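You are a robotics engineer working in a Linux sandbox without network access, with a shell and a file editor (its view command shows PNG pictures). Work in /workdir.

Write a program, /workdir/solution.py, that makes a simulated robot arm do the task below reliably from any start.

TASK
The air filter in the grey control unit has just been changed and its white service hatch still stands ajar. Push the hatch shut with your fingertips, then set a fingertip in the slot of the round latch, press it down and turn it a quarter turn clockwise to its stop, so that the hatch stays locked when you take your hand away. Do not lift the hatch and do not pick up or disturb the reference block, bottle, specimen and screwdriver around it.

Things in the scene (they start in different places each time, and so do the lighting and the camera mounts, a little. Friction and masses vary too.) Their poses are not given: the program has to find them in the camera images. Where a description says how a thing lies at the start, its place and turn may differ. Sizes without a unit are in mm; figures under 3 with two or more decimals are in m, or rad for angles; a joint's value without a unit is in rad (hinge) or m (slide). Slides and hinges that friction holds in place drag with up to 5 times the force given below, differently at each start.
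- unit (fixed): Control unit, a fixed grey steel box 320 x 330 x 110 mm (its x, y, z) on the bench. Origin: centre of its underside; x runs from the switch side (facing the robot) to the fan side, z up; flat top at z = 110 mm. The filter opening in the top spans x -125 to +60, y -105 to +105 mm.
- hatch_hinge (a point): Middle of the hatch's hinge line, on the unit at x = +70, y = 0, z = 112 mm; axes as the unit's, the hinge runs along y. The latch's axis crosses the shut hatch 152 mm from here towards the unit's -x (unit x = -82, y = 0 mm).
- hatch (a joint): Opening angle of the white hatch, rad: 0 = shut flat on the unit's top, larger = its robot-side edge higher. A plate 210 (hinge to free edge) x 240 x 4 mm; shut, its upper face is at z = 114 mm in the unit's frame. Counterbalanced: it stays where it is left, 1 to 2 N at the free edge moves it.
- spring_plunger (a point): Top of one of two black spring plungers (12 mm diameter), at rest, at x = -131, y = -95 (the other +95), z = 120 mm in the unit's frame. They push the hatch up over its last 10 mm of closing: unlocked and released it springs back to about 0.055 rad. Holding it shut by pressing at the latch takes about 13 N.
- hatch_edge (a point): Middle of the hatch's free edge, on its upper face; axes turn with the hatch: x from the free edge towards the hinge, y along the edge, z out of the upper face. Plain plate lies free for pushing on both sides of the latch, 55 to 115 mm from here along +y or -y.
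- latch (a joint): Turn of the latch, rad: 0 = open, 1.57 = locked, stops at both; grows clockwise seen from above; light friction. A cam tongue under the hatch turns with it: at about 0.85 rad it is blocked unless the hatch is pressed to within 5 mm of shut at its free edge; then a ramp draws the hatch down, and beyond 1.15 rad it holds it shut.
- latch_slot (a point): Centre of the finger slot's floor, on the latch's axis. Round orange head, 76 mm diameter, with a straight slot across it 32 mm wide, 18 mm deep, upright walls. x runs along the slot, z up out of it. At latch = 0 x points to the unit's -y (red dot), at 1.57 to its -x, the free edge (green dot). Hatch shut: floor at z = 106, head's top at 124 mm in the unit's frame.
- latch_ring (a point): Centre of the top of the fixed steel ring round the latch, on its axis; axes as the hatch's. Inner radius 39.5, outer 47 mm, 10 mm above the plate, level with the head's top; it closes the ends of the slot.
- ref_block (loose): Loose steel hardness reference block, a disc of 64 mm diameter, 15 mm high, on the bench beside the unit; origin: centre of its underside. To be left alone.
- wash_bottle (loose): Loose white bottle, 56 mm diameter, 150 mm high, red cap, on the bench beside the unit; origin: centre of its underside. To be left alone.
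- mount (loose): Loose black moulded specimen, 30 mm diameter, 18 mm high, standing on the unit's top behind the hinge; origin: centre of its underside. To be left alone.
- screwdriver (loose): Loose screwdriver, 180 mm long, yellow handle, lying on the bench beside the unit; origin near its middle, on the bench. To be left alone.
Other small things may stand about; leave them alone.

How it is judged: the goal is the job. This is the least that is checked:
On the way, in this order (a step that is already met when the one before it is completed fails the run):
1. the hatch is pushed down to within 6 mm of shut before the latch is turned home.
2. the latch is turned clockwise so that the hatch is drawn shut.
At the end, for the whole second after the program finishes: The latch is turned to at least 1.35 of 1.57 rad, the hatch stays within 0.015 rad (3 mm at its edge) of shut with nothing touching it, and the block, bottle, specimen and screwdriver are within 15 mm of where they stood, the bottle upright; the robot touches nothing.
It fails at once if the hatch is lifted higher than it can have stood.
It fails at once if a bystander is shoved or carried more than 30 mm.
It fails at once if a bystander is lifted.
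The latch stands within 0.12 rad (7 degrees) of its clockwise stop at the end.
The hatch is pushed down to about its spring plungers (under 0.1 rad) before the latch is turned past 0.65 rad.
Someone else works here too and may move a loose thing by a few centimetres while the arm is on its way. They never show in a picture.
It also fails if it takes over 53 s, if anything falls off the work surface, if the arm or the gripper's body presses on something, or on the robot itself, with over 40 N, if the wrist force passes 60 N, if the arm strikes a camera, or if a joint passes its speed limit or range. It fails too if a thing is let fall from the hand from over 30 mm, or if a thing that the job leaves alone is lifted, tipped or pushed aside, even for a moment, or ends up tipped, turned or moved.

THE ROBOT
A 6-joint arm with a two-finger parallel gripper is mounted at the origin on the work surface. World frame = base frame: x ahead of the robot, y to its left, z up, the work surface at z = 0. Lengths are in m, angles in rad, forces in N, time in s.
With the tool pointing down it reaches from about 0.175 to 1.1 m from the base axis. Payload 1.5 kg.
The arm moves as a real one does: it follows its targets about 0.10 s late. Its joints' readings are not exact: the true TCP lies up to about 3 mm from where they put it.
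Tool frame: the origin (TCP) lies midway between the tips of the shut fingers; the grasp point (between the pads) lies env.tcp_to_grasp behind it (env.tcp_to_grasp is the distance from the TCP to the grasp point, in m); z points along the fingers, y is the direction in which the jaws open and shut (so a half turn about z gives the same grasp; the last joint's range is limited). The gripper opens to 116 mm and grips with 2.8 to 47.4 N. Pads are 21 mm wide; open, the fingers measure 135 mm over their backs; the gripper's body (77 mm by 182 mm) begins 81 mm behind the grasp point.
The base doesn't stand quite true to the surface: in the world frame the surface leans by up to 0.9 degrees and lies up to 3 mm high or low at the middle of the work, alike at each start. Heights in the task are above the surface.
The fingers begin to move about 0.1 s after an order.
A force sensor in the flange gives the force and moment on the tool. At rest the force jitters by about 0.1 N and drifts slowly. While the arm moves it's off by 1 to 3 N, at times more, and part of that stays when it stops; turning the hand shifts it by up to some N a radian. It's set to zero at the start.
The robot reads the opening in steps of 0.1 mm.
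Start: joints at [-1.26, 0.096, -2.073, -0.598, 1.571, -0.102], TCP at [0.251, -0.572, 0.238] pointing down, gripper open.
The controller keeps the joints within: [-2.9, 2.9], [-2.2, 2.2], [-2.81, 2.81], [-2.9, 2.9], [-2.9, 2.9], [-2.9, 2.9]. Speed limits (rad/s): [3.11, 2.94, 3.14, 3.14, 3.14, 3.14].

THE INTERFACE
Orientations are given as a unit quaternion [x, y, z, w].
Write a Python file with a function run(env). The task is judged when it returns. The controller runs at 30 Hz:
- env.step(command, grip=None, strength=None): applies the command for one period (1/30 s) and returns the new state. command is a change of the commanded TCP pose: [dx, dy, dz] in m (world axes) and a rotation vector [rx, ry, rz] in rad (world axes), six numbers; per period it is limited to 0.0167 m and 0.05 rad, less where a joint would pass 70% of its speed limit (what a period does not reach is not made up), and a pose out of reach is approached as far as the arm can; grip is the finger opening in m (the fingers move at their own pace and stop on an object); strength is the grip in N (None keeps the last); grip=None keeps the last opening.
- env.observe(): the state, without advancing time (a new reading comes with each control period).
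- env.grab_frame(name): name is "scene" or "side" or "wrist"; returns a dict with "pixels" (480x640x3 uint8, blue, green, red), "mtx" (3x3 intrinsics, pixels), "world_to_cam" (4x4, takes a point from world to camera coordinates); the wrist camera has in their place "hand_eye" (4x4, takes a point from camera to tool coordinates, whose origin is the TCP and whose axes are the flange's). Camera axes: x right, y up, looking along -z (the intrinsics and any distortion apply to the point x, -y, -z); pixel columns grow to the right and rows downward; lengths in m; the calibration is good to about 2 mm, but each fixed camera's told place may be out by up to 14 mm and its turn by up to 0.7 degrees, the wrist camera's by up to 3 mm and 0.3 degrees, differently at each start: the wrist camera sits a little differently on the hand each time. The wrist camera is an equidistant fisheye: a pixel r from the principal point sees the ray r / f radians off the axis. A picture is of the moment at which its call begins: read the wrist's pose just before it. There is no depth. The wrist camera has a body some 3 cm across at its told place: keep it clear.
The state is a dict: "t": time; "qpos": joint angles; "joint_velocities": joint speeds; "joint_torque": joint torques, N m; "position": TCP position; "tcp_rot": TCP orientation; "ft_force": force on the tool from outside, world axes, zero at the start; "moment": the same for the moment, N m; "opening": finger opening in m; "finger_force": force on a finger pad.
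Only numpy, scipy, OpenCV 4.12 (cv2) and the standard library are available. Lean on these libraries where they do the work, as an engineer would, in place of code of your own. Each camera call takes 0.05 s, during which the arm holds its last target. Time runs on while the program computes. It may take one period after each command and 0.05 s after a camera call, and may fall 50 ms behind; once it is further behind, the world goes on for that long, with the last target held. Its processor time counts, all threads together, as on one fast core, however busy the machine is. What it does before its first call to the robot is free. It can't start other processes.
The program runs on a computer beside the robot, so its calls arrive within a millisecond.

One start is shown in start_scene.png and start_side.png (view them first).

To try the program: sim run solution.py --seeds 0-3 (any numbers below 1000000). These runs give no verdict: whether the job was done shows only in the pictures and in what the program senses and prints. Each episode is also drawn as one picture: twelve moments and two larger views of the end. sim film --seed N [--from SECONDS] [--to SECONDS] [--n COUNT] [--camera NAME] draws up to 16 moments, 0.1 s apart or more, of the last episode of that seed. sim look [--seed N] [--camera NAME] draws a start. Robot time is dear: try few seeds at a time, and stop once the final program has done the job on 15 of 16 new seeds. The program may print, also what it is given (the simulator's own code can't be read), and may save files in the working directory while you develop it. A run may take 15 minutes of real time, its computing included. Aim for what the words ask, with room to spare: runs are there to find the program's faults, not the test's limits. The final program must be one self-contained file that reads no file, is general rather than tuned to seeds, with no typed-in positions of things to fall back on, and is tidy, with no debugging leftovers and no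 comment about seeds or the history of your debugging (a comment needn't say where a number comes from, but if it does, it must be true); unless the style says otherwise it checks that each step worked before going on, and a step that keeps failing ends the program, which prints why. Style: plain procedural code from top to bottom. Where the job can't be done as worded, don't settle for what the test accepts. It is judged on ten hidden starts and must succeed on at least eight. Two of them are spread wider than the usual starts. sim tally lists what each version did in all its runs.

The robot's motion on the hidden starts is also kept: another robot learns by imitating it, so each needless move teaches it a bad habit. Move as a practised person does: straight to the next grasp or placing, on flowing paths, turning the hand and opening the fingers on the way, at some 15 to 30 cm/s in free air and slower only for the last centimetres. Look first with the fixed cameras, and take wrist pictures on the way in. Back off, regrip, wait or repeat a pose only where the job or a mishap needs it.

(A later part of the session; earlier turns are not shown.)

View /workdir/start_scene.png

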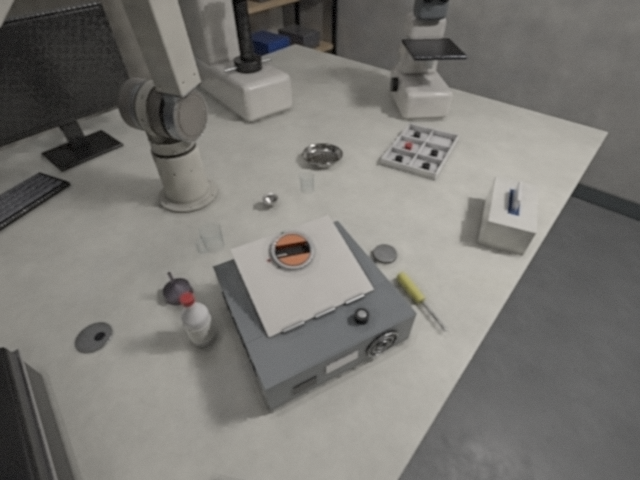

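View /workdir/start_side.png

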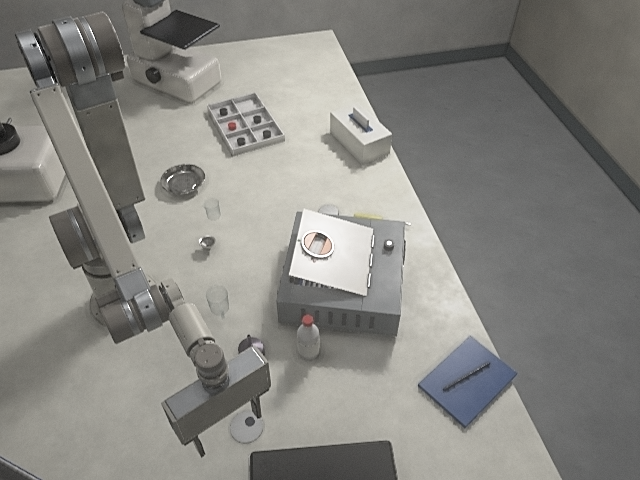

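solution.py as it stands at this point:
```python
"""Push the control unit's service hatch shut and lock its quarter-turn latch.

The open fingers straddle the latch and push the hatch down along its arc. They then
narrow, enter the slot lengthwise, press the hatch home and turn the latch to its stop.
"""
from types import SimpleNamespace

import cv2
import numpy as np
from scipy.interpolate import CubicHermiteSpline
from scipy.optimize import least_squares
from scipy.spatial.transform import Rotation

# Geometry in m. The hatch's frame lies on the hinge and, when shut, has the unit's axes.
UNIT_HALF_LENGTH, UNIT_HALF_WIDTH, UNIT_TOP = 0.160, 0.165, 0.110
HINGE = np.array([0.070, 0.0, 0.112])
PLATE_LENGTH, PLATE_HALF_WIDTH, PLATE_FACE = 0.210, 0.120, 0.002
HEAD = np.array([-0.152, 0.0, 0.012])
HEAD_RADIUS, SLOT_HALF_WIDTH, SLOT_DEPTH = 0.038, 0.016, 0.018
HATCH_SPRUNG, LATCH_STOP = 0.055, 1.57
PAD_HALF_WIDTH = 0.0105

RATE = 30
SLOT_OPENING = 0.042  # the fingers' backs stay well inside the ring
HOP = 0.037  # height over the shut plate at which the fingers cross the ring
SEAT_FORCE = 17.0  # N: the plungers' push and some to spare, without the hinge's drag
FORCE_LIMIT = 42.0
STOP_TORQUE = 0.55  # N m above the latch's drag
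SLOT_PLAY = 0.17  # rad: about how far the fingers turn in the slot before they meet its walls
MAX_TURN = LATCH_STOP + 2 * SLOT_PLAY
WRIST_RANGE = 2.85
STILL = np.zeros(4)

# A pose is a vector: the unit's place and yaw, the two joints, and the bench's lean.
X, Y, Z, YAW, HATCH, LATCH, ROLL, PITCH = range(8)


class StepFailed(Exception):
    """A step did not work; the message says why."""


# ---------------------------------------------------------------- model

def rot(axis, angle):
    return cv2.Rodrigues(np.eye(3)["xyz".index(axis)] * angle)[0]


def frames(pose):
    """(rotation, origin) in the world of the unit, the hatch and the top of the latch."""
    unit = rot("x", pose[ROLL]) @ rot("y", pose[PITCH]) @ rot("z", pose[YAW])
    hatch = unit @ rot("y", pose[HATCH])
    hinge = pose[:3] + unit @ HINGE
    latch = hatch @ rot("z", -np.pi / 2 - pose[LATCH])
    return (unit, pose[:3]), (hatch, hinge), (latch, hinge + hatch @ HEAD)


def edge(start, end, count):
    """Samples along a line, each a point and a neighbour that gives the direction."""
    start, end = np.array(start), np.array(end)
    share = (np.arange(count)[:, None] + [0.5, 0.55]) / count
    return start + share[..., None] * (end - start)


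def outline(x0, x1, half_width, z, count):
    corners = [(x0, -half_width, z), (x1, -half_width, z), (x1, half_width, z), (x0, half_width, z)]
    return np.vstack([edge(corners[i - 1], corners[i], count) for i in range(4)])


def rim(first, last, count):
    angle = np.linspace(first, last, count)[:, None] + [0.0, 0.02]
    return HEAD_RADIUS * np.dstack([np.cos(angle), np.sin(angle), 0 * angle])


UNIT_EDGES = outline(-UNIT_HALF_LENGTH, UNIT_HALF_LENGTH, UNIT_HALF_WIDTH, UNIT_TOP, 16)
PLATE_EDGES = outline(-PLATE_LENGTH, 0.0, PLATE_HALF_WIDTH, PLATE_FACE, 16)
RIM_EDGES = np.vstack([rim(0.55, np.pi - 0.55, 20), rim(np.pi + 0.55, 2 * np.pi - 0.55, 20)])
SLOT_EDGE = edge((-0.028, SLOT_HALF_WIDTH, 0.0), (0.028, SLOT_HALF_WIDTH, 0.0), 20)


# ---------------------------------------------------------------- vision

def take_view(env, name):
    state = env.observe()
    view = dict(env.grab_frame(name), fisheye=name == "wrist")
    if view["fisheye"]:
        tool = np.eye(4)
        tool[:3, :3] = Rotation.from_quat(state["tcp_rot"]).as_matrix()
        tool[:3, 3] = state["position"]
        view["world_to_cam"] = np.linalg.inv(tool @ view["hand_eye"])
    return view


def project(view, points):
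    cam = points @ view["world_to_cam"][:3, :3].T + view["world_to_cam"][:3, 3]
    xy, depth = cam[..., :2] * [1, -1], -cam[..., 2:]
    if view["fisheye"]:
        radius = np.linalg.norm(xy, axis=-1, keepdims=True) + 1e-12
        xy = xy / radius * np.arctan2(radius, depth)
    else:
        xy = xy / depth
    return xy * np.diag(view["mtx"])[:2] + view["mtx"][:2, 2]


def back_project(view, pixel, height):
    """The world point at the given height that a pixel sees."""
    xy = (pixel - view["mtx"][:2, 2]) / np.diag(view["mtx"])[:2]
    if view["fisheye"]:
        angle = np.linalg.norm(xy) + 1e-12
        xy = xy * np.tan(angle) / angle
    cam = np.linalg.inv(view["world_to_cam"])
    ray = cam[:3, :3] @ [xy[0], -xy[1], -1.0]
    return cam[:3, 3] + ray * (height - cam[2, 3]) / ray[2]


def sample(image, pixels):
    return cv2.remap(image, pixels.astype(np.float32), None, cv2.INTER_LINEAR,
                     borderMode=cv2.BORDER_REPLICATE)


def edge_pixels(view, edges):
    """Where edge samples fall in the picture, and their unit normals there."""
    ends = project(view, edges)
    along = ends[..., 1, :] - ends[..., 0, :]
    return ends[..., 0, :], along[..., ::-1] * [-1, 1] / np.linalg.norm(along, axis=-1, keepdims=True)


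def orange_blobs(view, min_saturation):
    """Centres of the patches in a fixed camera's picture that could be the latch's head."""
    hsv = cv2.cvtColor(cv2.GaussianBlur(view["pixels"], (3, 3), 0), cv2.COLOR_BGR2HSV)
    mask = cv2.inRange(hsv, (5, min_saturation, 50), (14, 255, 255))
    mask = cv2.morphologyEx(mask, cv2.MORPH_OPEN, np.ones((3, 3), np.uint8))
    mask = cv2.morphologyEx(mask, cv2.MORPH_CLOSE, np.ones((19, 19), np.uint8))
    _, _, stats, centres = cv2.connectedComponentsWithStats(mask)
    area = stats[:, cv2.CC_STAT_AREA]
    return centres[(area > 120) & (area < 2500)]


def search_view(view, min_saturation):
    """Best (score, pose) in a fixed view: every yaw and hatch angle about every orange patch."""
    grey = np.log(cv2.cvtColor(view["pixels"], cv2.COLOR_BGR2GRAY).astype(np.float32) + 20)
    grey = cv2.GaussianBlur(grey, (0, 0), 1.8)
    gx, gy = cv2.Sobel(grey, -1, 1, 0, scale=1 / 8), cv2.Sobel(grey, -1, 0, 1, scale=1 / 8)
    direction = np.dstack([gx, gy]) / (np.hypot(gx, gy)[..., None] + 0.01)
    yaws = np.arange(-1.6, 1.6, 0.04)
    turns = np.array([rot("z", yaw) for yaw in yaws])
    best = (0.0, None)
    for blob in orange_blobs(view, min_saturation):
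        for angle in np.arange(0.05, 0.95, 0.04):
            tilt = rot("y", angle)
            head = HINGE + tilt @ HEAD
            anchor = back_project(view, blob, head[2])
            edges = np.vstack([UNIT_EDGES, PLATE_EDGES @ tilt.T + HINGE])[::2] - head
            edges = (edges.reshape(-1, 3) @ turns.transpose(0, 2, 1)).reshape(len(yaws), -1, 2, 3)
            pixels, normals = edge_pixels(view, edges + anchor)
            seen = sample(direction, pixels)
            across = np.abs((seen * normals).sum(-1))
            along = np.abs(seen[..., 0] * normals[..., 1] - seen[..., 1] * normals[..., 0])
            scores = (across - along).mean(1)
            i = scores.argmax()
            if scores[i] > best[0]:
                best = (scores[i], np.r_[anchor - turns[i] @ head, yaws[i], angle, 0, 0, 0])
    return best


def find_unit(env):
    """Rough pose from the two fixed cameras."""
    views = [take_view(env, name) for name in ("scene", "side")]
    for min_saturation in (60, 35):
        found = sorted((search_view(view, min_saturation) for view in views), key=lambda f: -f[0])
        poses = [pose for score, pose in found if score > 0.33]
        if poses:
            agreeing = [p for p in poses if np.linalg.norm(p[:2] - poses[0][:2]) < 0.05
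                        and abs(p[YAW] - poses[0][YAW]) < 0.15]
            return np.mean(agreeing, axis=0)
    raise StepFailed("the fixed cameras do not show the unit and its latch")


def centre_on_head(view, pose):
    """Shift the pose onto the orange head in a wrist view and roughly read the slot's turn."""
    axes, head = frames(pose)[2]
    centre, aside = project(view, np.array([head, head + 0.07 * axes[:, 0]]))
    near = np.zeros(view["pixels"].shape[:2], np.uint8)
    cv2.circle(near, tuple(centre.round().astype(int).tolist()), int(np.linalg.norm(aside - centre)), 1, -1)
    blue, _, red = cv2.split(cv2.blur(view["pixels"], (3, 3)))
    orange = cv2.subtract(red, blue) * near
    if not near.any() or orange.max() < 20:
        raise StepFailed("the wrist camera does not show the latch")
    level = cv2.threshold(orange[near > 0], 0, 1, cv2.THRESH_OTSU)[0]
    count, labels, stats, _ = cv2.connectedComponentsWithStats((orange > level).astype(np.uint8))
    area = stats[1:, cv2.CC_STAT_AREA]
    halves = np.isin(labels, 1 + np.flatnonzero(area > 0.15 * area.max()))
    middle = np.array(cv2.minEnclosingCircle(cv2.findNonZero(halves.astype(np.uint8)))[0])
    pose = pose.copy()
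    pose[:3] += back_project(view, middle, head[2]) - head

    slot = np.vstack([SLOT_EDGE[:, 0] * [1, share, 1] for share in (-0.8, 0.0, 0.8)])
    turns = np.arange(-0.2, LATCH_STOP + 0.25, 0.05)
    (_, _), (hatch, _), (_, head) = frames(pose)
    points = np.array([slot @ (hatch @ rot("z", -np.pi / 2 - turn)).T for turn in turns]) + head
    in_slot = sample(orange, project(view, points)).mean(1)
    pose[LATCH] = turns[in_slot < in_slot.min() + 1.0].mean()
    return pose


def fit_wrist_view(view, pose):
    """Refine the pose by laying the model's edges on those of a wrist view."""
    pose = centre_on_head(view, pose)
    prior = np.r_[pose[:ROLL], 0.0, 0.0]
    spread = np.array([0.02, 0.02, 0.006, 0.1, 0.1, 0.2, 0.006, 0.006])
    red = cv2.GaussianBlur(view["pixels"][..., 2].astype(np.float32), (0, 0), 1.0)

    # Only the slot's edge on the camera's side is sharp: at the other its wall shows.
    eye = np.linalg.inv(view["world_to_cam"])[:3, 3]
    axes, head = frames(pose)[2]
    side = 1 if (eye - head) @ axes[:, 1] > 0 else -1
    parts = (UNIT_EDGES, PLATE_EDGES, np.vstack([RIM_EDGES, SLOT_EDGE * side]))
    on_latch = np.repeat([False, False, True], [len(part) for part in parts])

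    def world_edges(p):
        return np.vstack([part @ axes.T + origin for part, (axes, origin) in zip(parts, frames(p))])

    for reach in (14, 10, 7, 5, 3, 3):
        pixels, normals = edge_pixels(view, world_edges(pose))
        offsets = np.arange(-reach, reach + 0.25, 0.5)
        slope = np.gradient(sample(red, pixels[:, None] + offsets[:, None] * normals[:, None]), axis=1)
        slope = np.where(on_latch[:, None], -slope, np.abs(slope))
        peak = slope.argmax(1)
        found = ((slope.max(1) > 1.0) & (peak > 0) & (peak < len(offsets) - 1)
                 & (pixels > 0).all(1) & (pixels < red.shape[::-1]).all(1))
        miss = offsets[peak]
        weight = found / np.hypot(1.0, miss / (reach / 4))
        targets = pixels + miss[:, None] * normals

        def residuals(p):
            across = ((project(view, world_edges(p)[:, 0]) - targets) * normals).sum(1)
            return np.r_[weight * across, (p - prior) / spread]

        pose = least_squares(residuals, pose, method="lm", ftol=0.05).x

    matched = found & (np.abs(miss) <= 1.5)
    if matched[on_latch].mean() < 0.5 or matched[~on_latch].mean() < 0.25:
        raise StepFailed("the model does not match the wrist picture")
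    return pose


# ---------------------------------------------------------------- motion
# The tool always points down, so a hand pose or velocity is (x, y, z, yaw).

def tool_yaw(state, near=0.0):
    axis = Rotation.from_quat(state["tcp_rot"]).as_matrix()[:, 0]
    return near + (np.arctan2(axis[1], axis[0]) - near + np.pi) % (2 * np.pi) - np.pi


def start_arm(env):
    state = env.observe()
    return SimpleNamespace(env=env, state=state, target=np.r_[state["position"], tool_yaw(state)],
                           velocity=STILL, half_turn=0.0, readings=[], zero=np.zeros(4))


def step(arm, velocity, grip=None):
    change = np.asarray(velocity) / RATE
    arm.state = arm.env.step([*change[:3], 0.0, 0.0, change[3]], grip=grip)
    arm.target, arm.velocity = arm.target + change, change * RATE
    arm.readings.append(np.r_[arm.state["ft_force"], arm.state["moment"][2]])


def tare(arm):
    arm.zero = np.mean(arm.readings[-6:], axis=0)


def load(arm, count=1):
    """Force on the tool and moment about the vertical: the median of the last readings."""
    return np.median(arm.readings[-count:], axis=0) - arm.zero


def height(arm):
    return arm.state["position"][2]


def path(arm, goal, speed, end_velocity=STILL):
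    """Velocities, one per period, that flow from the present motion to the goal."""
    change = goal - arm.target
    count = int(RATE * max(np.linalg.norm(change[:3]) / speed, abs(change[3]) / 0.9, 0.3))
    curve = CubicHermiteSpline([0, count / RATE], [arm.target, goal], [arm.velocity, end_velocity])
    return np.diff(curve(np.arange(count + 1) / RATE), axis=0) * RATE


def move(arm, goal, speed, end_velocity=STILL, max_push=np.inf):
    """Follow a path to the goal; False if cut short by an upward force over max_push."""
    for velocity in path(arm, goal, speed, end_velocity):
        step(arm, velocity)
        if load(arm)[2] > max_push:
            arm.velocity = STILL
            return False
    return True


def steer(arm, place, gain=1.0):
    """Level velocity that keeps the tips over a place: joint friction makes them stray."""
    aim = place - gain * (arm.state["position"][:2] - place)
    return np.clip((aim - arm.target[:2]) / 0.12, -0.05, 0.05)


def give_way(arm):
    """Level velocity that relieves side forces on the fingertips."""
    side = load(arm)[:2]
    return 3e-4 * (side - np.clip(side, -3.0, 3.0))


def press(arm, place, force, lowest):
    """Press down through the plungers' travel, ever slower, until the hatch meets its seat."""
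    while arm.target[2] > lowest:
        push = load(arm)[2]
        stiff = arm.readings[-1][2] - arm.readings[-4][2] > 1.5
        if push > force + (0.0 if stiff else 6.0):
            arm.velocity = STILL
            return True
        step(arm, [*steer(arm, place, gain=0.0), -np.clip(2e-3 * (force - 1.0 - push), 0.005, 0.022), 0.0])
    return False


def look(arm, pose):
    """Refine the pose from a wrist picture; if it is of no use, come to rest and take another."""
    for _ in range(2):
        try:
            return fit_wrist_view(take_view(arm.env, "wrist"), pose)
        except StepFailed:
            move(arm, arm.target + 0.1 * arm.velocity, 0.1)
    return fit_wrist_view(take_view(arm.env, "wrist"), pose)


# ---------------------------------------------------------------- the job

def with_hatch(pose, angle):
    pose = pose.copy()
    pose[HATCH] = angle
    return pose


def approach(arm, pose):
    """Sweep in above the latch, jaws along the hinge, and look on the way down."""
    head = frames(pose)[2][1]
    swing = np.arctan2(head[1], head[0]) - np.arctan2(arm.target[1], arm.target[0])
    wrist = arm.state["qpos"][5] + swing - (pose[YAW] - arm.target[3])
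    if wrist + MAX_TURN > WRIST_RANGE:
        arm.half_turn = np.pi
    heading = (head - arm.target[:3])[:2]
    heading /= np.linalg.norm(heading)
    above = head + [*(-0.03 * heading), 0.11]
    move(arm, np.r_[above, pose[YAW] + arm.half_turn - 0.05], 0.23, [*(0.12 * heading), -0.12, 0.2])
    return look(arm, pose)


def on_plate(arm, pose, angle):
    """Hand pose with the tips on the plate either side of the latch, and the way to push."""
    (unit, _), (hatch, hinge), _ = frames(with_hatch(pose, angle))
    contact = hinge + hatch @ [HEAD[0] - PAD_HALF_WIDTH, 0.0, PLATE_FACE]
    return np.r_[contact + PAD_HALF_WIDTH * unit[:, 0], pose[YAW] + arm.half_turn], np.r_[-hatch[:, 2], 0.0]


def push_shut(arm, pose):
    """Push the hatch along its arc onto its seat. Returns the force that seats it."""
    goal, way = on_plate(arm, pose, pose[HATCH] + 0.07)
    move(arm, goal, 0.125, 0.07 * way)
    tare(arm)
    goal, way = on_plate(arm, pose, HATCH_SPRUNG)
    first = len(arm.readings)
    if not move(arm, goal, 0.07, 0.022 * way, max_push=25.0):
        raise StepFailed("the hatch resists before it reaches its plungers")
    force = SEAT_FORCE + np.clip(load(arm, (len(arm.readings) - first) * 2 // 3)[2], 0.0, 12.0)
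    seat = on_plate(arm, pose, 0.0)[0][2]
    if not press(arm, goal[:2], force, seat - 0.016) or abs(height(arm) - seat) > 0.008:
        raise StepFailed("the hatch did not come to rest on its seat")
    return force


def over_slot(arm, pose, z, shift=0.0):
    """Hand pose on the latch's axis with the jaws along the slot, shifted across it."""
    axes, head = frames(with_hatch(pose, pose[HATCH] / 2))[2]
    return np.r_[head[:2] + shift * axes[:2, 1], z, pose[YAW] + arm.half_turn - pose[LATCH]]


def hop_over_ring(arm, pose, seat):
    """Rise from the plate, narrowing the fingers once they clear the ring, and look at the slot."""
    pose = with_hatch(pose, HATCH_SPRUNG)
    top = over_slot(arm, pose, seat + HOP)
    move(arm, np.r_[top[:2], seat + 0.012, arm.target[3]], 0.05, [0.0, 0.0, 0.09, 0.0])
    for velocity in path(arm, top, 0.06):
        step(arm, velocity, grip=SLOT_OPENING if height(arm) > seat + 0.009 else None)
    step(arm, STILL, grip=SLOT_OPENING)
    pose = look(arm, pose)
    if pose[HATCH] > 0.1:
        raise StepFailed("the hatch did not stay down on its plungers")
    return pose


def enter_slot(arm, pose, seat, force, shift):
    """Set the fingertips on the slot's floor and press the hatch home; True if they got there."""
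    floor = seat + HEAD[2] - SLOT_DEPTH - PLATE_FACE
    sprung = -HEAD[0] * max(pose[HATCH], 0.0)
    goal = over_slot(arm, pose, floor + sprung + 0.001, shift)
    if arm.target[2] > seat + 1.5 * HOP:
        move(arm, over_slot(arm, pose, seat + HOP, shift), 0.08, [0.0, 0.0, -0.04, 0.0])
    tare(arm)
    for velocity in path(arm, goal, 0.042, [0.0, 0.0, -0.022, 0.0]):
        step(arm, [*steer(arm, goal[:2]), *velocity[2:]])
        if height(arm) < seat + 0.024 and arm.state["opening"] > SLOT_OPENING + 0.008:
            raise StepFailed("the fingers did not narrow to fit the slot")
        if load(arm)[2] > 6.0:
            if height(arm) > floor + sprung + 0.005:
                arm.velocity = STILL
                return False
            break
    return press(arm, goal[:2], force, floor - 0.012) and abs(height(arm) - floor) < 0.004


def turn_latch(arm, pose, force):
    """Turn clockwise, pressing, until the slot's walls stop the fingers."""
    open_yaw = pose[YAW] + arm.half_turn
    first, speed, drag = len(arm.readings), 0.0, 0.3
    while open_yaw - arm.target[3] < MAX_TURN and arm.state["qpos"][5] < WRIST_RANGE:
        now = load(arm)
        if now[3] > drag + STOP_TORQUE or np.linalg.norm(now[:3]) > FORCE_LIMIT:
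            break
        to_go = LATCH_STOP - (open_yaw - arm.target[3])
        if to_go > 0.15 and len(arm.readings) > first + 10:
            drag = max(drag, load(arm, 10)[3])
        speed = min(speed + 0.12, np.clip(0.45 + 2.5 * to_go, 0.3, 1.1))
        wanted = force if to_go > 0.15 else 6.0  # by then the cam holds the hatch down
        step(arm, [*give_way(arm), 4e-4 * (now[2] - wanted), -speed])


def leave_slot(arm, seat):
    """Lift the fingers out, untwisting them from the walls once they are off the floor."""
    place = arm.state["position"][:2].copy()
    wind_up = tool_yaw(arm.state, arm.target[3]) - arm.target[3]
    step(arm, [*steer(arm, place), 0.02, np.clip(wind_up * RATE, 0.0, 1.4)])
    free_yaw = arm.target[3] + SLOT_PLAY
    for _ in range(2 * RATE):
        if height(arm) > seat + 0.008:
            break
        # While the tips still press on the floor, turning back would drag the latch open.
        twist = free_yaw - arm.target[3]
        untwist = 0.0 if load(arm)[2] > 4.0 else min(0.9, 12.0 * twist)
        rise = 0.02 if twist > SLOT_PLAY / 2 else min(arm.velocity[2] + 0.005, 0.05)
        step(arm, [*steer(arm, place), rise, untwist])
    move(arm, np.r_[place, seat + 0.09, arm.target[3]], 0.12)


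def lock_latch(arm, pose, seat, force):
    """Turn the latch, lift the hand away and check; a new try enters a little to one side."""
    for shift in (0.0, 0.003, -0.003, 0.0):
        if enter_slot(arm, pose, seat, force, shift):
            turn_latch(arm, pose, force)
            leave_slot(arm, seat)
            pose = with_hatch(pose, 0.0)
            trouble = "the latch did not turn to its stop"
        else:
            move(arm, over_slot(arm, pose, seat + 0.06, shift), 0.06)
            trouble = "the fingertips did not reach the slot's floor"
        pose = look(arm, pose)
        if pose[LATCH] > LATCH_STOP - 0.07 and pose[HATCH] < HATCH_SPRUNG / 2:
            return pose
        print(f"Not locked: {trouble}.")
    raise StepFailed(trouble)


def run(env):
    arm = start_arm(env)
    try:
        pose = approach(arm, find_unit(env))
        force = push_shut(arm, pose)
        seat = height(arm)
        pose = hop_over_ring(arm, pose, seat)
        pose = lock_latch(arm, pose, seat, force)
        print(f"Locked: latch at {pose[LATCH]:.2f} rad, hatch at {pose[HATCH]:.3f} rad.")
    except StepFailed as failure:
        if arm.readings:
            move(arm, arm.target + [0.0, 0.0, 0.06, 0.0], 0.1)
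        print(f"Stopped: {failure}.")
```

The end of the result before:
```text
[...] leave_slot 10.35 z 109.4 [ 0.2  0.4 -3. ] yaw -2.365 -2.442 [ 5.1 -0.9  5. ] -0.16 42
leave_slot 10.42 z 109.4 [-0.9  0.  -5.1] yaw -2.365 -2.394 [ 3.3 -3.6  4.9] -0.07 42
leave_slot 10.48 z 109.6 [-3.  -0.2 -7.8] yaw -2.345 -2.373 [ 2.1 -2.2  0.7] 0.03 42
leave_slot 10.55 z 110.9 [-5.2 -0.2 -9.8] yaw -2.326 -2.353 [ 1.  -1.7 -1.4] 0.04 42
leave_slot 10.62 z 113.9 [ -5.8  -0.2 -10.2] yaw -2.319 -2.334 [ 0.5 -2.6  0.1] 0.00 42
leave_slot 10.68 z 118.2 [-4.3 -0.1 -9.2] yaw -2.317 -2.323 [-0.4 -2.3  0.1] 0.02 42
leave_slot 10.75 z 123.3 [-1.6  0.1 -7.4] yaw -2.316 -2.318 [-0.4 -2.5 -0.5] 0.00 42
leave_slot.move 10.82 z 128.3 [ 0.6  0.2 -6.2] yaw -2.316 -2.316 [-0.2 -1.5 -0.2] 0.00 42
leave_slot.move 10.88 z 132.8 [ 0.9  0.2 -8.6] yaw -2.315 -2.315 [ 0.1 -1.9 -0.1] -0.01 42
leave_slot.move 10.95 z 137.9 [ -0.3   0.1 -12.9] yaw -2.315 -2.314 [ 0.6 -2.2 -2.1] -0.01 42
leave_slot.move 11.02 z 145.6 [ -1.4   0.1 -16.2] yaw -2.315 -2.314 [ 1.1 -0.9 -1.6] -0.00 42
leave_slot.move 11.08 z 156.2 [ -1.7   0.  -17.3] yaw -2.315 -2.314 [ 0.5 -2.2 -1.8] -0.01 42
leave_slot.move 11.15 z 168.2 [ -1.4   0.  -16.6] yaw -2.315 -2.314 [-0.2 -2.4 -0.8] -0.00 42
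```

```bash
cd /workdir; python3 - <<'E'
s=open('solution.py').read()
def rep(a,b):
    global s
    assert s.count(a)==1,a; s=s.replace(a,b)
rep("def press(arm, place, force, lowest):","def press(arm, place, force, speed, lowest):")
rep("0.005, 0.022), 0.0])","0.005, speed), 0.0])")
rep("0.022 * way, max_push","PRESS_SPEED * way, max_push")
rep("force, seat - 0.016)","force, PRESS_SPEED, seat - 0.016)")
rep("SEAT_FORCE =","PRESS_SPEED = 0.022\nSEAT_FORCE =")
rep("""    sprung = -HEAD[0] * max(pose[HATCH], 0.0)
""","""    sprung = max(-HEAD[0] * pose[HATCH], 0.004)
    speed = PRESS_SPEED if pose[HATCH] > HATCH_HELD else 0.006  # a held hatch does not yield
""")
rep("[0.0, 0.0, -0.022, 0.0]","[0.0, 0.0, -speed, 0.0]")
rep("force, floor - 0.012)","force, speed, floor - 0.012)")
rep("HATCH_SPRUNG, LATCH_STOP = 0.055, 1.57","HATCH_SPRUNG, HATCH_HELD, LATCH_STOP = 0.055, 0.035, 1.57")
rep("pose[HATCH] < HATCH_SPRUNG / 2","pose[HATCH] < HATCH_HELD")
rep("""    place = arm.state["position"][:2].copy()
""","""    place, floor = arm.state["position"][:2].copy(), height(arm)
""")
rep("""        # While the tips still press on the floor, turning back would drag the latch open.
        twist = free_yaw - arm.target[3]
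        untwist = 0.0 if load(arm)[2] > 4.0 else min(0.9, 12.0 * twist)
""","""        # While the tips still press on the floor, turning back would drag the latch open.
        lifted = height(arm) > floor + 0.0003 and load(arm)[2] < 3.0
        twist = free_yaw - arm.target[3]
        untwist = min(0.9, 12.0 * twist) if lifted else 0.0
""")
open('solution.py','w').write(s)
E
python3 mkdbg.py 'if wrist + MAX_TURN > WRIST_RANGE=>if True'; sim run dbg.py --seeds 7
python3 mkdbg.py '(0.0, 0.003, -0.003, 0.0)=>(0.009, 0.003, -0.003, 0.0)'; sim run dbg.py --seeds 2
python3 mkdbg.py 'arm.target[3] < MAX_TURN and=>arm.target[3] < (1.35 if pose[LATCH]<1 else MAX_TURN) and'; sim run dbg.py --seeds 5
```

```text
seed 7: ran (13.87 s)
  peaks (forces smoothed over 0.04 s; joint_speed as a share of its limit): {'wrist_N': 31.42, 'joint_speed': 0.35}
  printed:
    fit [ 0.626  0.05   0.004 -0.698  0.279  0.218  0.008 -0.007] [569.1  95.  169.3] 1.0 0.8
    fit [ 0.627  0.049  0.004 -0.696  0.053  0.216  0.008 -0.007] [564.1 100.2 135.8] 1.0 0.45
    fit [ 0.627  0.048  0.004 -0.695  0.008  1.575  0.002 -0.009] [562.9 100.1 128.6] 0.95 0.73
    Locked: latch at 1.57 rad, hatch at 0.008 rad.
      push_shut.move         t 4.2-5.6 side 5 fz 5 (med 0.2) mz 0.08 (med 0.02) q6 -2.38 z 130.4
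      push_shut.press        t 5.7-6.4 side 16 fz 19 (med 8.5) mz 0.57 (med 0.25) q6 -2.38 z 117.2
      hop_over_ring.move     t 6.4-6.7 side 17 fz 21 (med 20.5) mz 0.63 (med 0.61) q6 -2.38 z 119.8
      hop_over_ring          t 6.7-7.1 side 5 fz 4 (med -0.4) mz 0.02 (med -0.00) q6 -2.18 z 148.5
      enter_slot             t 7.2-8.0 side 2 fz 1 (med -0.1) mz 0.02 (med -0.00) q6 -2.17 z 120.4
      enter_slot.press       t 8.1-8.9 side 11 fz 18 (med 8.0) mz 0.11 (med 0.05) q6 -2.17 z 108.6
      turn_latch             t 8.9-11.2 side 20 fz 28 (med 18.1) mz 1.03 (med 0.12) q6 -0.60 z 109.7
      leave_slot             t 11.2-11.9 side 20 fz 0 (med -2.8) mz 1.51 (med 0.17) q6 -0.77 z 126.0
      leave_slot.move        t 11.9-12.5 side 3 fz 1 (med -0.7) mz 0.01 (med -0.00) q6 -0.77 z 204.9
      entry stray 1.2 leave min fz -11.64250932014941
    tag 439658
seed 7 drawn, picture: /workdir/pics/film_28_7.png
1 run
seed 2: ran (14.72 s)
  peaks (forces smoothed over 0.04 s; joint_speed as a share of its limit): {'wrist_N': 33.93, 'joint_speed': 0.35}
  printed:
    fit [ 0.565  0.048  0.003 -0.178  0.358  0.309  0.004 -0.006] [496.8  59.3 179. ] 1.0 0.59
    fit [ 0.565  0.048  0.003 -0.182  0.051  0.31   0.002 -0.01 ] [484.3  62.4 134. ] 1.0 0.66
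    fit [ 0.565  0.048  0.003 -0.18   0.066  0.308  0.001 -0.011] [484.4  62.4 136.2] 0.95 0.72
    Not locked: the fingertips did not reach the slot's floor.
    fit [ 0.567  0.051  0.003 -0.18   0.004  1.574 -0.    -0.006] [485.4  65.5 127. ] 0.95 0.73
    Locked: latch at 1.57 rad, hatch at 0.004 rad.
      push_shut.move         t 3.1-4.7 side 2 fz 2 (med 0.4) mz 0.05 (med -0.00) q6 0.17 z 128.7
      push_shut.press        t 4.7-5.3 side 15 fz 18 (med 6.3) mz 0.89 (med 0.43) q6 0.17 z 116.1
      hop_over_ring.move     t 5.4-5.6 side 18 fz 22 (med 20.8) mz 1.05 (med 1.01) q6 0.17 z 118.8
      hop_over_ring          t 5.7-6.1 side 6 fz 4 (med -0.6) mz 0.03 (med -0.00) q6 0.45 z 147.7
      enter_slot             t 6.2-9.0 side 8 fz 10 (med -0.4) mz 0.13 (med 0.01) q6 0.48 z 122.2
      lock_latch.move        t 7.0-7.8 side 12 fz 14 (med -0.1) mz 0.27 (med 0.01) q6 0.48 z 175.8
      enter_slot.move        t 7.9-8.2 side 2 fz 2 (med 0.5) mz 0.03 (med 0.00) q6 0.48 z 167.9
      enter_slot.press       t 9.0-9.8 side 12 fz 19 (med 6.3) mz 0.26 (med -0.00) q6 0.48 z 107.6
      turn_latch             t 9.9-12.0 side 17 fz 30 (med 16.4) mz 1.20 (med 0.27) q6 1.96 z 108.6
      leave_slot             t 12.0-12.8 side 21 fz 0 (med -1.3) mz 1.71 (med 0.06) q6 1.79 z 126.8
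      leave_slot.move        t 12.8-13.4 side 2 fz -0 (med -1.3) mz 0.04 (med 0.02) q6 1.79 z 203.5
      entry stray 7.3 leave min fz -10.734250149629155
    tag 421038
seed 2 drawn, picture: /workdir/pics/film_29_2.png
1 run
seed 5: ran (16.75 s)
  peaks (forces smoothed over 0.04 s; joint_speed as a share of its limit): {'wrist_N': 39.97, 'joint_speed': 0.35}
  printed:
    fit [ 0.633  0.001  0.003 -0.419  0.291  0.308  0.007 -0.008] [565.9  29.1 169.9] 1.0 0.65
    fit [ 0.633  0.001  0.002 -0.418  0.051  0.313  0.004 -0.011] [557.5  33.2 133.3] 1.0 0.66
    fit [ 0.631  0.001  0.003 -0.418  0.001  1.284  0.003 -0.011] [554.8  34.1 126.1] 0.97 0.73
    Not locked: the latch did not turn to its stop.
    fit [ 0.63   0.002  0.002 -0.419  0.003  1.547  0.002 -0.009] [554.3  34.8 126.2] 0.95 0.75
    Locked: latch at 1.55 rad, hatch at 0.003 rad.
      push_shut.move         t 3.1-4.6 side 3 fz 3 (med 1.0) mz 0.09 (med 0.02) q6 0.36 z 129.2
      push_shut.press        t 4.6-5.2 side 14 fz 19 (med 8.0) mz 0.67 (med 0.29) q6 0.36 z 116.8
      hop_over_ring.move     t 5.3-5.5 side 17 fz 22 (med 21.0) mz 0.80 (med 0.76) q6 0.36 z 119.4
      hop_over_ring          t 5.6-6.0 side 5 fz 5 (med 0.7) mz 0.02 (med -0.04) q6 0.64 z 147.7
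      enter_slot             t 6.0-11.7 side 2 fz 1 (med -0.2) mz 0.06 (med 0.00) q6 1.64 z 115.7
      enter_slot.press       t 6.9-13.1 side 15 fz 21 (med 1.1) mz 0.22 (med 0.02) q6 1.64 z 108.1
      turn_latch             t 7.6-14.0 side 31 fz 35 (med 22.2) mz 0.89 (med 0.22) q6 2.04 z 109.4
      leave_slot             t 8.7-14.8 side 32 fz 20 (med -2.5) mz 0.91 (med -0.03) q6 1.88 z 126.3
      leave_slot.move        t 9.6-15.4 side 3 fz 0 (med -0.5) mz 0.02 (med -0.01) q6 1.88 z 203.6
      enter_slot.move        t 10.2-10.8 side 3 fz 1 (med -0.1) mz -0.01 (med -0.05) q6 1.63 z 160.6
      entry stray 4.4 leave min fz -13.75974590427085
    tag 439913
seed 5 drawn, picture: /workdir/pics/film_30_5.png
1 run
```

```bash
cd /workdir; sed -i 's/^STOP_TORQUE = 0.55/STOP_TORQUE = 0.45/; s/len(arm.readings), 0.0, 0.3$/len(arm.readings), 0.0, 0.25/' solution.py; sed -i 's/    (_, _), (hatch, _), (_, head) = frames(pose)/    _, (hatch, _), (_, head) = frames(pose)/; s/^X, Y, Z, YAW, HATCH, LATCH, ROLL, PITCH = range(8)/YAW, HATCH, LATCH, ROLL, PITCH = range(3, 8)/; s/^# A pose is a vector: .*/# A pose is a vector: the unit'"'"'s x, y, z and yaw, the two joints, and the bench'"'"'s lean./' solution.py; sed -n '1,45p;165,500p' solution.py
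```

```text
"""Push the control unit's service hatch shut and lock its quarter-turn latch.

The open fingers straddle the latch and push the hatch down along its arc. They then
narrow, enter the slot lengthwise, press the hatch home and turn the latch to its stop.
"""
from types import SimpleNamespace

import cv2
import numpy as np
from scipy.interpolate import CubicHermiteSpline
from scipy.optimize import least_squares
from scipy.spatial.transform import Rotation

# Geometry in m. The hatch's frame lies on the hinge and, when shut, has the unit's axes.
UNIT_HALF_LENGTH, UNIT_HALF_WIDTH, UNIT_TOP = 0.160, 0.165, 0.110
HINGE = np.array([0.070, 0.0, 0.112])
PLATE_LENGTH, PLATE_HALF_WIDTH, PLATE_FACE = 0.210, 0.120, 0.002
HEAD = np.array([-0.152, 0.0, 0.012])
HEAD_RADIUS, SLOT_HALF_WIDTH, SLOT_DEPTH = 0.038, 0.016, 0.018
HATCH_SPRUNG, HATCH_HELD, LATCH_STOP = 0.055, 0.035, 1.57
PAD_HALF_WIDTH = 0.0105

RATE = 30
SLOT_OPENING = 0.042  # the fingers' backs stay well inside the ring
HOP = 0.037  # height over the shut plate at which the fingers cross the ring
PRESS_SPEED = 0.022
SEAT_FORCE = 17.0  # N: the plungers' push and some to spare, without the hinge's drag
FORCE_LIMIT = 42.0
STOP_TORQUE = 0.45  # N m above the latch's drag
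SLOT_PLAY = 0.17  # rad: about how far the fingers turn in the slot before they meet its walls
MAX_TURN = LATCH_STOP + 2 * SLOT_PLAY
WRIST_RANGE = 2.85
STILL = np.zeros(4)

# A pose is a vector: the unit's x, y, z and yaw, the two joints, and the bench's lean.
YAW, HATCH, LATCH, ROLL, PITCH = range(3, 8)


class StepFailed(Exception):
    """A step did not work; the message says why."""


# ---------------------------------------------------------------- model

def rot(axis, angle):

def find_unit(env):
    """Rough pose from the two fixed cameras."""
    views = [take_view(env, name) for name in ("scene", "side")]
    for min_saturation in (60, 35):
        found = sorted((search_view(view, min_saturation) for view in views), key=lambda f: -f[0])
        poses = [pose for score, pose in found if score > 0.33]
        if poses:
            agreeing = [p for p in poses if np.linalg.norm(p[:2] - poses[0][:2]) < 0.05
                        and abs(p[YAW] - poses[0][YAW]) < 0.15]
            return np.mean(agreeing, axis=0)
    raise StepFailed("the fixed cameras do not show the unit and its latch")


def centre_on_head(view, pose):
    """Shift the pose onto the orange head in a wrist view and roughly read the slot's turn."""
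    axes, head = frames(pose)[2]
    centre, aside = project(view, np.array([head, head + 0.07 * axes[:, 0]]))
    near = np.zeros(view["pixels"].shape[:2], np.uint8)
    cv2.circle(near, tuple(centre.round().astype(int).tolist()), int(np.linalg.norm(aside - centre)), 1, -1)
    blue, _, red = cv2.split(cv2.blur(view["pixels"], (3, 3)))
    orange = cv2.subtract(red, blue) * near
    if not near.any() or orange.max() < 20:
        raise StepFailed("the wrist camera does not show the latch")
    level = cv2.threshold(orange[near > 0], 0, 1, cv2.THRESH_OTSU)[0]
    count, labels, stats, _ = cv2.connectedComponentsWithStats((orange > level).astype(np.uint8))
    area = stats[1:, cv2.CC_STAT_AREA]
    halves = np.isin(labels, 1 + np.flatnonzero(area > 0.15 * area.max()))
    middle = np.array(cv2.minEnclosingCircle(cv2.findNonZero(halves.astype(np.uint8)))[0])
    pose = pose.copy()
    pose[:3] += back_project(view, middle, head[2]) - head

    slot = np.vstack([SLOT_EDGE[:, 0] * [1, share, 1] for share in (-0.8, 0.0, 0.8)])
    turns = np.arange(-0.2, LATCH_STOP + 0.25, 0.05)
    _, (hatch, _), (_, head) = frames(pose)
    points = np.array([slot @ (hatch @ rot("z", -np.pi / 2 - turn)).T for turn in turns]) + head
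    in_slot = sample(orange, project(view, points)).mean(1)
    pose[LATCH] = turns[in_slot < in_slot.min() + 1.0].mean()
    return pose


def fit_wrist_view(view, pose):
    """Refine the pose by laying the model's edges on those of a wrist view."""
    pose = centre_on_head(view, pose)
    prior = np.r_[pose[:ROLL], 0.0, 0.0]
    spread = np.array([0.02, 0.02, 0.006, 0.1, 0.1, 0.2, 0.006, 0.006])
    red = cv2.GaussianBlur(view["pixels"][..., 2].astype(np.float32), (0, 0), 1.0)

    # Only the slot's edge on the camera's side is sharp: at the other its wall shows.
    eye = np.linalg.inv(view["world_to_cam"])[:3, 3]
    axes, head = frames(pose)[2]
    side = 1 if (eye - head) @ axes[:, 1] > 0 else -1
    parts = (UNIT_EDGES, PLATE_EDGES, np.vstack([RIM_EDGES, SLOT_EDGE * side]))
    on_latch = np.repeat([False, False, True], [len(part) for part in parts])

    def world_edges(p):
        return np.vstack([part @ axes.T + origin for part, (axes, origin) in zip(parts, frames(p))])

    for reach in (14, 10, 7, 5, 3, 3):
        pixels, normals = edge_pixels(view, world_edges(pose))
        offsets = np.arange(-reach, reach + 0.25, 0.5)
        slope = np.gradient(sample(red, pixels[:, None] + offsets[:, None] * normals[:, None]), axis=1)
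        slope = np.where(on_latch[:, None], -slope, np.abs(slope))
        peak = slope.argmax(1)
        found = ((slope.max(1) > 1.0) & (peak > 0) & (peak < len(offsets) - 1)
                 & (pixels > 0).all(1) & (pixels < red.shape[::-1]).all(1))
        miss = offsets[peak]
        weight = found / np.hypot(1.0, miss / (reach / 4))
        targets = pixels + miss[:, None] * normals

        def residuals(p):
            across = ((project(view, world_edges(p)[:, 0]) - targets) * normals).sum(1)
            return np.r_[weight * across, (p - prior) / spread]

        pose = least_squares(residuals, pose, method="lm", ftol=0.05).x

    matched = found & (np.abs(miss) <= 1.5)
    if matched[on_latch].mean() < 0.5 or matched[~on_latch].mean() < 0.25:
        raise StepFailed("the model does not match the wrist picture")
    return pose


# ---------------------------------------------------------------- motion
# The tool always points down, so a hand pose or velocity is (x, y, z, yaw).

def tool_yaw(state, near=0.0):
    axis = Rotation.from_quat(state["tcp_rot"]).as_matrix()[:, 0]
    return near + (np.arctan2(axis[1], axis[0]) - near + np.pi) % (2 * np.pi) - np.pi


def start_arm(env):
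    state = env.observe()
    return SimpleNamespace(env=env, state=state, target=np.r_[state["position"], tool_yaw(state)],
                           velocity=STILL, half_turn=0.0, readings=[], zero=np.zeros(4))


def step(arm, velocity, grip=None):
    change = np.asarray(velocity) / RATE
    arm.state = arm.env.step([*change[:3], 0.0, 0.0, change[3]], grip=grip)
    arm.target, arm.velocity = arm.target + change, change * RATE
    arm.readings.append(np.r_[arm.state["ft_force"], arm.state["moment"][2]])


def tare(arm):
    arm.zero = np.mean(arm.readings[-6:], axis=0)


def load(arm, count=1):
    """Force on the tool and moment about the vertical: the median of the last readings."""
    return np.median(arm.readings[-count:], axis=0) - arm.zero


def height(arm):
    return arm.state["position"][2]


def path(arm, goal, speed, end_velocity=STILL):
    """Velocities, one per period, that flow from the present motion to the goal."""
    change = goal - arm.target
    count = int(RATE * max(np.linalg.norm(change[:3]) / speed, abs(change[3]) / 0.9, 0.3))
    curve = CubicHermiteSpline([0, count / RATE], [arm.target, goal], [arm.velocity, end_velocity])
    return np.diff(curve(np.arange(count + 1) / RATE), axis=0) * RATE


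def move(arm, goal, speed, end_velocity=STILL, max_push=np.inf):
    """Follow a path to the goal; False if cut short by an upward force over max_push."""
    for velocity in path(arm, goal, speed, end_velocity):
        step(arm, velocity)
        if load(arm)[2] > max_push:
            arm.velocity = STILL
            return False
    return True


def steer(arm, place, gain=1.0):
    """Level velocity that keeps the tips over a place: joint friction makes them stray."""
    aim = place - gain * (arm.state["position"][:2] - place)
    return np.clip((aim - arm.target[:2]) / 0.12, -0.05, 0.05)


def give_way(arm):
    """Level velocity that relieves side forces on the fingertips."""
    side = load(arm)[:2]
    return 3e-4 * (side - np.clip(side, -3.0, 3.0))


def press(arm, place, force, speed, lowest):
    """Press down through the plungers' travel, ever slower, until the hatch meets its seat."""
    while arm.target[2] > lowest:
        push = load(arm)[2]
        stiff = arm.readings[-1][2] - arm.readings[-4][2] > 1.5
        if push > force + (0.0 if stiff else 6.0):
            arm.velocity = STILL
            return True
        step(arm, [*steer(arm, place, gain=0.0), -np.clip(2e-3 * (force - 1.0 - push), 0.005, speed), 0.0])
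    return False


def look(arm, pose):
    """Refine the pose from a wrist picture; if it is of no use, come to rest and take another."""
    for _ in range(2):
        try:
            return fit_wrist_view(take_view(arm.env, "wrist"), pose)
        except StepFailed:
            move(arm, arm.target + 0.1 * arm.velocity, 0.1)
    return fit_wrist_view(take_view(arm.env, "wrist"), pose)


# ---------------------------------------------------------------- the job

def with_hatch(pose, angle):
    pose = pose.copy()
    pose[HATCH] = angle
    return pose


def approach(arm, pose):
    """Sweep in above the latch, jaws along the hinge, and look on the way down."""
    head = frames(pose)[2][1]
    swing = np.arctan2(head[1], head[0]) - np.arctan2(arm.target[1], arm.target[0])
    wrist = arm.state["qpos"][5] + swing - (pose[YAW] - arm.target[3])
    if wrist + MAX_TURN > WRIST_RANGE:
        arm.half_turn = np.pi
    heading = (head - arm.target[:3])[:2]
    heading /= np.linalg.norm(heading)
    above = head + [*(-0.03 * heading), 0.11]
    move(arm, np.r_[above, pose[YAW] + arm.half_turn - 0.05], 0.23, [*(0.12 * heading), -0.12, 0.2])
    return look(arm, pose)


def on_plate(arm, pose, angle):
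    """Hand pose with the tips on the plate either side of the latch, and the way to push."""
    (unit, _), (hatch, hinge), _ = frames(with_hatch(pose, angle))
    contact = hinge + hatch @ [HEAD[0] - PAD_HALF_WIDTH, 0.0, PLATE_FACE]
    return np.r_[contact + PAD_HALF_WIDTH * unit[:, 0], pose[YAW] + arm.half_turn], np.r_[-hatch[:, 2], 0.0]


def push_shut(arm, pose):
    """Push the hatch along its arc onto its seat. Returns the force that seats it."""
    goal, way = on_plate(arm, pose, pose[HATCH] + 0.07)
    move(arm, goal, 0.125, 0.07 * way)
    tare(arm)
    goal, way = on_plate(arm, pose, HATCH_SPRUNG)
    first = len(arm.readings)
    if not move(arm, goal, 0.07, PRESS_SPEED * way, max_push=25.0):
        raise StepFailed("the hatch resists before it reaches its plungers")
    force = SEAT_FORCE + np.clip(load(arm, (len(arm.readings) - first) * 2 // 3)[2], 0.0, 12.0)
    seat = on_plate(arm, pose, 0.0)[0][2]
    if not press(arm, goal[:2], force, PRESS_SPEED, seat - 0.016) or abs(height(arm) - seat) > 0.008:
        raise StepFailed("the hatch did not come to rest on its seat")
    return force


def over_slot(arm, pose, z, shift=0.0):
    """Hand pose on the latch's axis with the jaws along the slot, shifted across it."""
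    axes, head = frames(with_hatch(pose, pose[HATCH] / 2))[2]
    return np.r_[head[:2] + shift * axes[:2, 1], z, pose[YAW] + arm.half_turn - pose[LATCH]]


def hop_over_ring(arm, pose, seat):
    """Rise from the plate, narrowing the fingers once they clear the ring, and look at the slot."""
    pose = with_hatch(pose, HATCH_SPRUNG)
    top = over_slot(arm, pose, seat + HOP)
    move(arm, np.r_[top[:2], seat + 0.012, arm.target[3]], 0.05, [0.0, 0.0, 0.09, 0.0])
    for velocity in path(arm, top, 0.06):
        step(arm, velocity, grip=SLOT_OPENING if height(arm) > seat + 0.009 else None)
    step(arm, STILL, grip=SLOT_OPENING)
    pose = look(arm, pose)
    if pose[HATCH] > 0.1:
        raise StepFailed("the hatch did not stay down on its plungers")
    return pose


def enter_slot(arm, pose, seat, force, shift):
    """Set the fingertips on the slot's floor and press the hatch home; True if they got there."""
    floor = seat + HEAD[2] - SLOT_DEPTH - PLATE_FACE
    sprung = max(-HEAD[0] * pose[HATCH], 0.004)
    speed = PRESS_SPEED if pose[HATCH] > HATCH_HELD else 0.006  # a held hatch does not yield
    goal = over_slot(arm, pose, floor + sprung + 0.001, shift)
    if arm.target[2] > seat + 1.5 * HOP:
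        move(arm, over_slot(arm, pose, seat + HOP, shift), 0.08, [0.0, 0.0, -0.04, 0.0])
    tare(arm)
    for velocity in path(arm, goal, 0.042, [0.0, 0.0, -speed, 0.0]):
        step(arm, [*steer(arm, goal[:2]), *velocity[2:]])
        if height(arm) < seat + 0.024 and arm.state["opening"] > SLOT_OPENING + 0.008:
            raise StepFailed("the fingers did not narrow to fit the slot")
        if load(arm)[2] > 6.0:
            if height(arm) > floor + sprung + 0.005:
                arm.velocity = STILL
                return False
            break
    return press(arm, goal[:2], force, speed, floor - 0.012) and abs(height(arm) - floor) < 0.004


def turn_latch(arm, pose, force):
    """Turn clockwise, pressing, until the slot's walls stop the fingers."""
    open_yaw = pose[YAW] + arm.half_turn
    first, speed, drag = len(arm.readings), 0.0, 0.25
    while open_yaw - arm.target[3] < MAX_TURN and arm.state["qpos"][5] < WRIST_RANGE:
        now = load(arm)
        if now[3] > drag + STOP_TORQUE or np.linalg.norm(now[:3]) > FORCE_LIMIT:
            break
        to_go = LATCH_STOP - (open_yaw - arm.target[3])
        if to_go > 0.15 and len(arm.readings) > first + 10:
            drag = max(drag, load(arm, 10)[3])
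        speed = min(speed + 0.12, np.clip(0.45 + 2.5 * to_go, 0.3, 1.1))
        wanted = force if to_go > 0.15 else 6.0  # by then the cam holds the hatch down
        step(arm, [*give_way(arm), 4e-4 * (now[2] - wanted), -speed])


def leave_slot(arm, seat):
    """Lift the fingers out, untwisting them from the walls once they are off the floor."""
    place, floor = arm.state["position"][:2].copy(), height(arm)
    wind_up = tool_yaw(arm.state, arm.target[3]) - arm.target[3]
    step(arm, [*steer(arm, place), 0.02, np.clip(wind_up * RATE, 0.0, 1.4)])
    free_yaw = arm.target[3] + SLOT_PLAY
    for _ in range(2 * RATE):
        if height(arm) > seat + 0.008:
            break
        # While the tips still press on the floor, turning back would drag the latch open.
        lifted = height(arm) > floor + 0.0003 and load(arm)[2] < 3.0
        twist = free_yaw - arm.target[3]
        untwist = min(0.9, 12.0 * twist) if lifted else 0.0
        rise = 0.02 if twist > SLOT_PLAY / 2 else min(arm.velocity[2] + 0.005, 0.05)
        step(arm, [*steer(arm, place), rise, untwist])
    move(arm, np.r_[place, seat + 0.09, arm.target[3]], 0.12)


def lock_latch(arm, pose, seat, force):
    """Turn the latch, lift the hand away and check; a new try enters a little to one side."""
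    for shift in (0.0, 0.003, -0.003, 0.0):
        if enter_slot(arm, pose, seat, force, shift):
            turn_latch(arm, pose, force)
            leave_slot(arm, seat)
            pose = with_hatch(pose, 0.0)
            trouble = "the latch did not turn to its stop"
        else:
            move(arm, over_slot(arm, pose, seat + 0.06, shift), 0.06)
            trouble = "the fingertips did not reach the slot's floor"
        pose = look(arm, pose)
        if pose[LATCH] > LATCH_STOP - 0.07 and pose[HATCH] < HATCH_HELD:
            return pose
        print(f"Not locked: {trouble}.")
    raise StepFailed(trouble)


def run(env):
    arm = start_arm(env)
    try:
        pose = approach(arm, find_unit(env))
        force = push_shut(arm, pose)
        seat = height(arm)
        pose = hop_over_ring(arm, pose, seat)
        pose = lock_latch(arm, pose, seat, force)
        print(f"Locked: latch at {pose[LATCH]:.2f} rad, hatch at {pose[HATCH]:.3f} rad.")
    except StepFailed as failure:
        if arm.readings:
            move(arm, arm.target + [0.0, 0.0, 0.06, 0.0], 0.1)
        print(f"Stopped: {failure}.")
```

```bash
cd /workdir; sed -i 's/    count, labels, stats, _ = /    _, labels, stats, _ = /; s/\[2\], 0.0, 12.0)/[2], 0.0, 10.0)/; s/"""Sweep in above the latch, jaws along the hinge, and look on the way down."""/"""Sweep in above the latch, jaws along the hinge, and look on the way down.\n\n    The hand comes in turned by half if its last joint would run out of range at the latch.\n    """/' solution.py; sim run solution.py --seeds 100-107 | grep -v printed
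```

```text
seed 100: ran (12.88 s)
  peaks (forces smoothed over 0.04 s; joint_speed as a share of its limit): {'wrist_N': 27.88, 'joint_speed': 0.35}
    Locked: latch at 1.57 rad, hatch at 0.010 rad.
seed 101: ran (12.92 s)
  peaks (forces smoothed over 0.04 s; joint_speed as a share of its limit): {'wrist_N': 36.98, 'joint_speed': 0.35}
    Locked: latch at 1.57 rad, hatch at 0.001 rad.
seed 102: ran (12.65 s)
  peaks (forces smoothed over 0.04 s; joint_speed as a share of its limit): {'wrist_N': 36.35, 'joint_speed': 0.35}
    Locked: latch at 1.58 rad, hatch at 0.004 rad.
seed 103: ran (11.72 s)
  peaks (forces smoothed over 0.04 s; joint_speed as a share of its limit): {'wrist_N': 40.5, 'joint_speed': 0.35}
    Locked: latch at 1.57 rad, hatch at 0.007 rad.
seed 104: ran (12.78 s)
  peaks (forces smoothed over 0.04 s; joint_speed as a share of its limit): {'wrist_N': 26.24, 'joint_speed': 0.35}
    Locked: latch at 1.58 rad, hatch at 0.003 rad.
seed 105: ran (12.68 s)
  peaks (forces smoothed over 0.04 s; joint_speed as a share of its limit): {'wrist_N': 42.19, 'joint_speed': 0.35}
    Locked: latch at 1.56 rad, hatch at -0.003 rad.
seed 106: ran (11.42 s)
  peaks (forces smoothed over 0.04 s; joint_speed as a share of its limit): {'wrist_N': 34.55, 'joint_speed': 0.35}
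    Locked: latch at 1.57 rad, hatch at -0.004 rad.
seed 107: ran (12.28 s)
  peaks (forces smoothed over 0.04 s; joint_speed as a share of its limit): {'wrist_N': 30.1, 'joint_speed': 0.35}
    Locked: latch at 1.57 rad, hatch at 0.002 rad.
seed 100 drawn, picture: /workdir/pics/film_38_100.png
seed 101 drawn, picture: /workdir/pics/film_38_101.png
seed 102 drawn, picture: /workdir/pics/film_38_102.png
seed 103 drawn, picture: /workdir/pics/film_38_103.png
seed 104 drawn, picture: /workdir/pics/film_38_104.png
seed 105 drawn, picture: /workdir/pics/film_38_105.png
seed 106 drawn, picture: /workdir/pics/film_38_106.png
seed 107 drawn, picture: /workdir/pics/film_38_107.png
8 run
```

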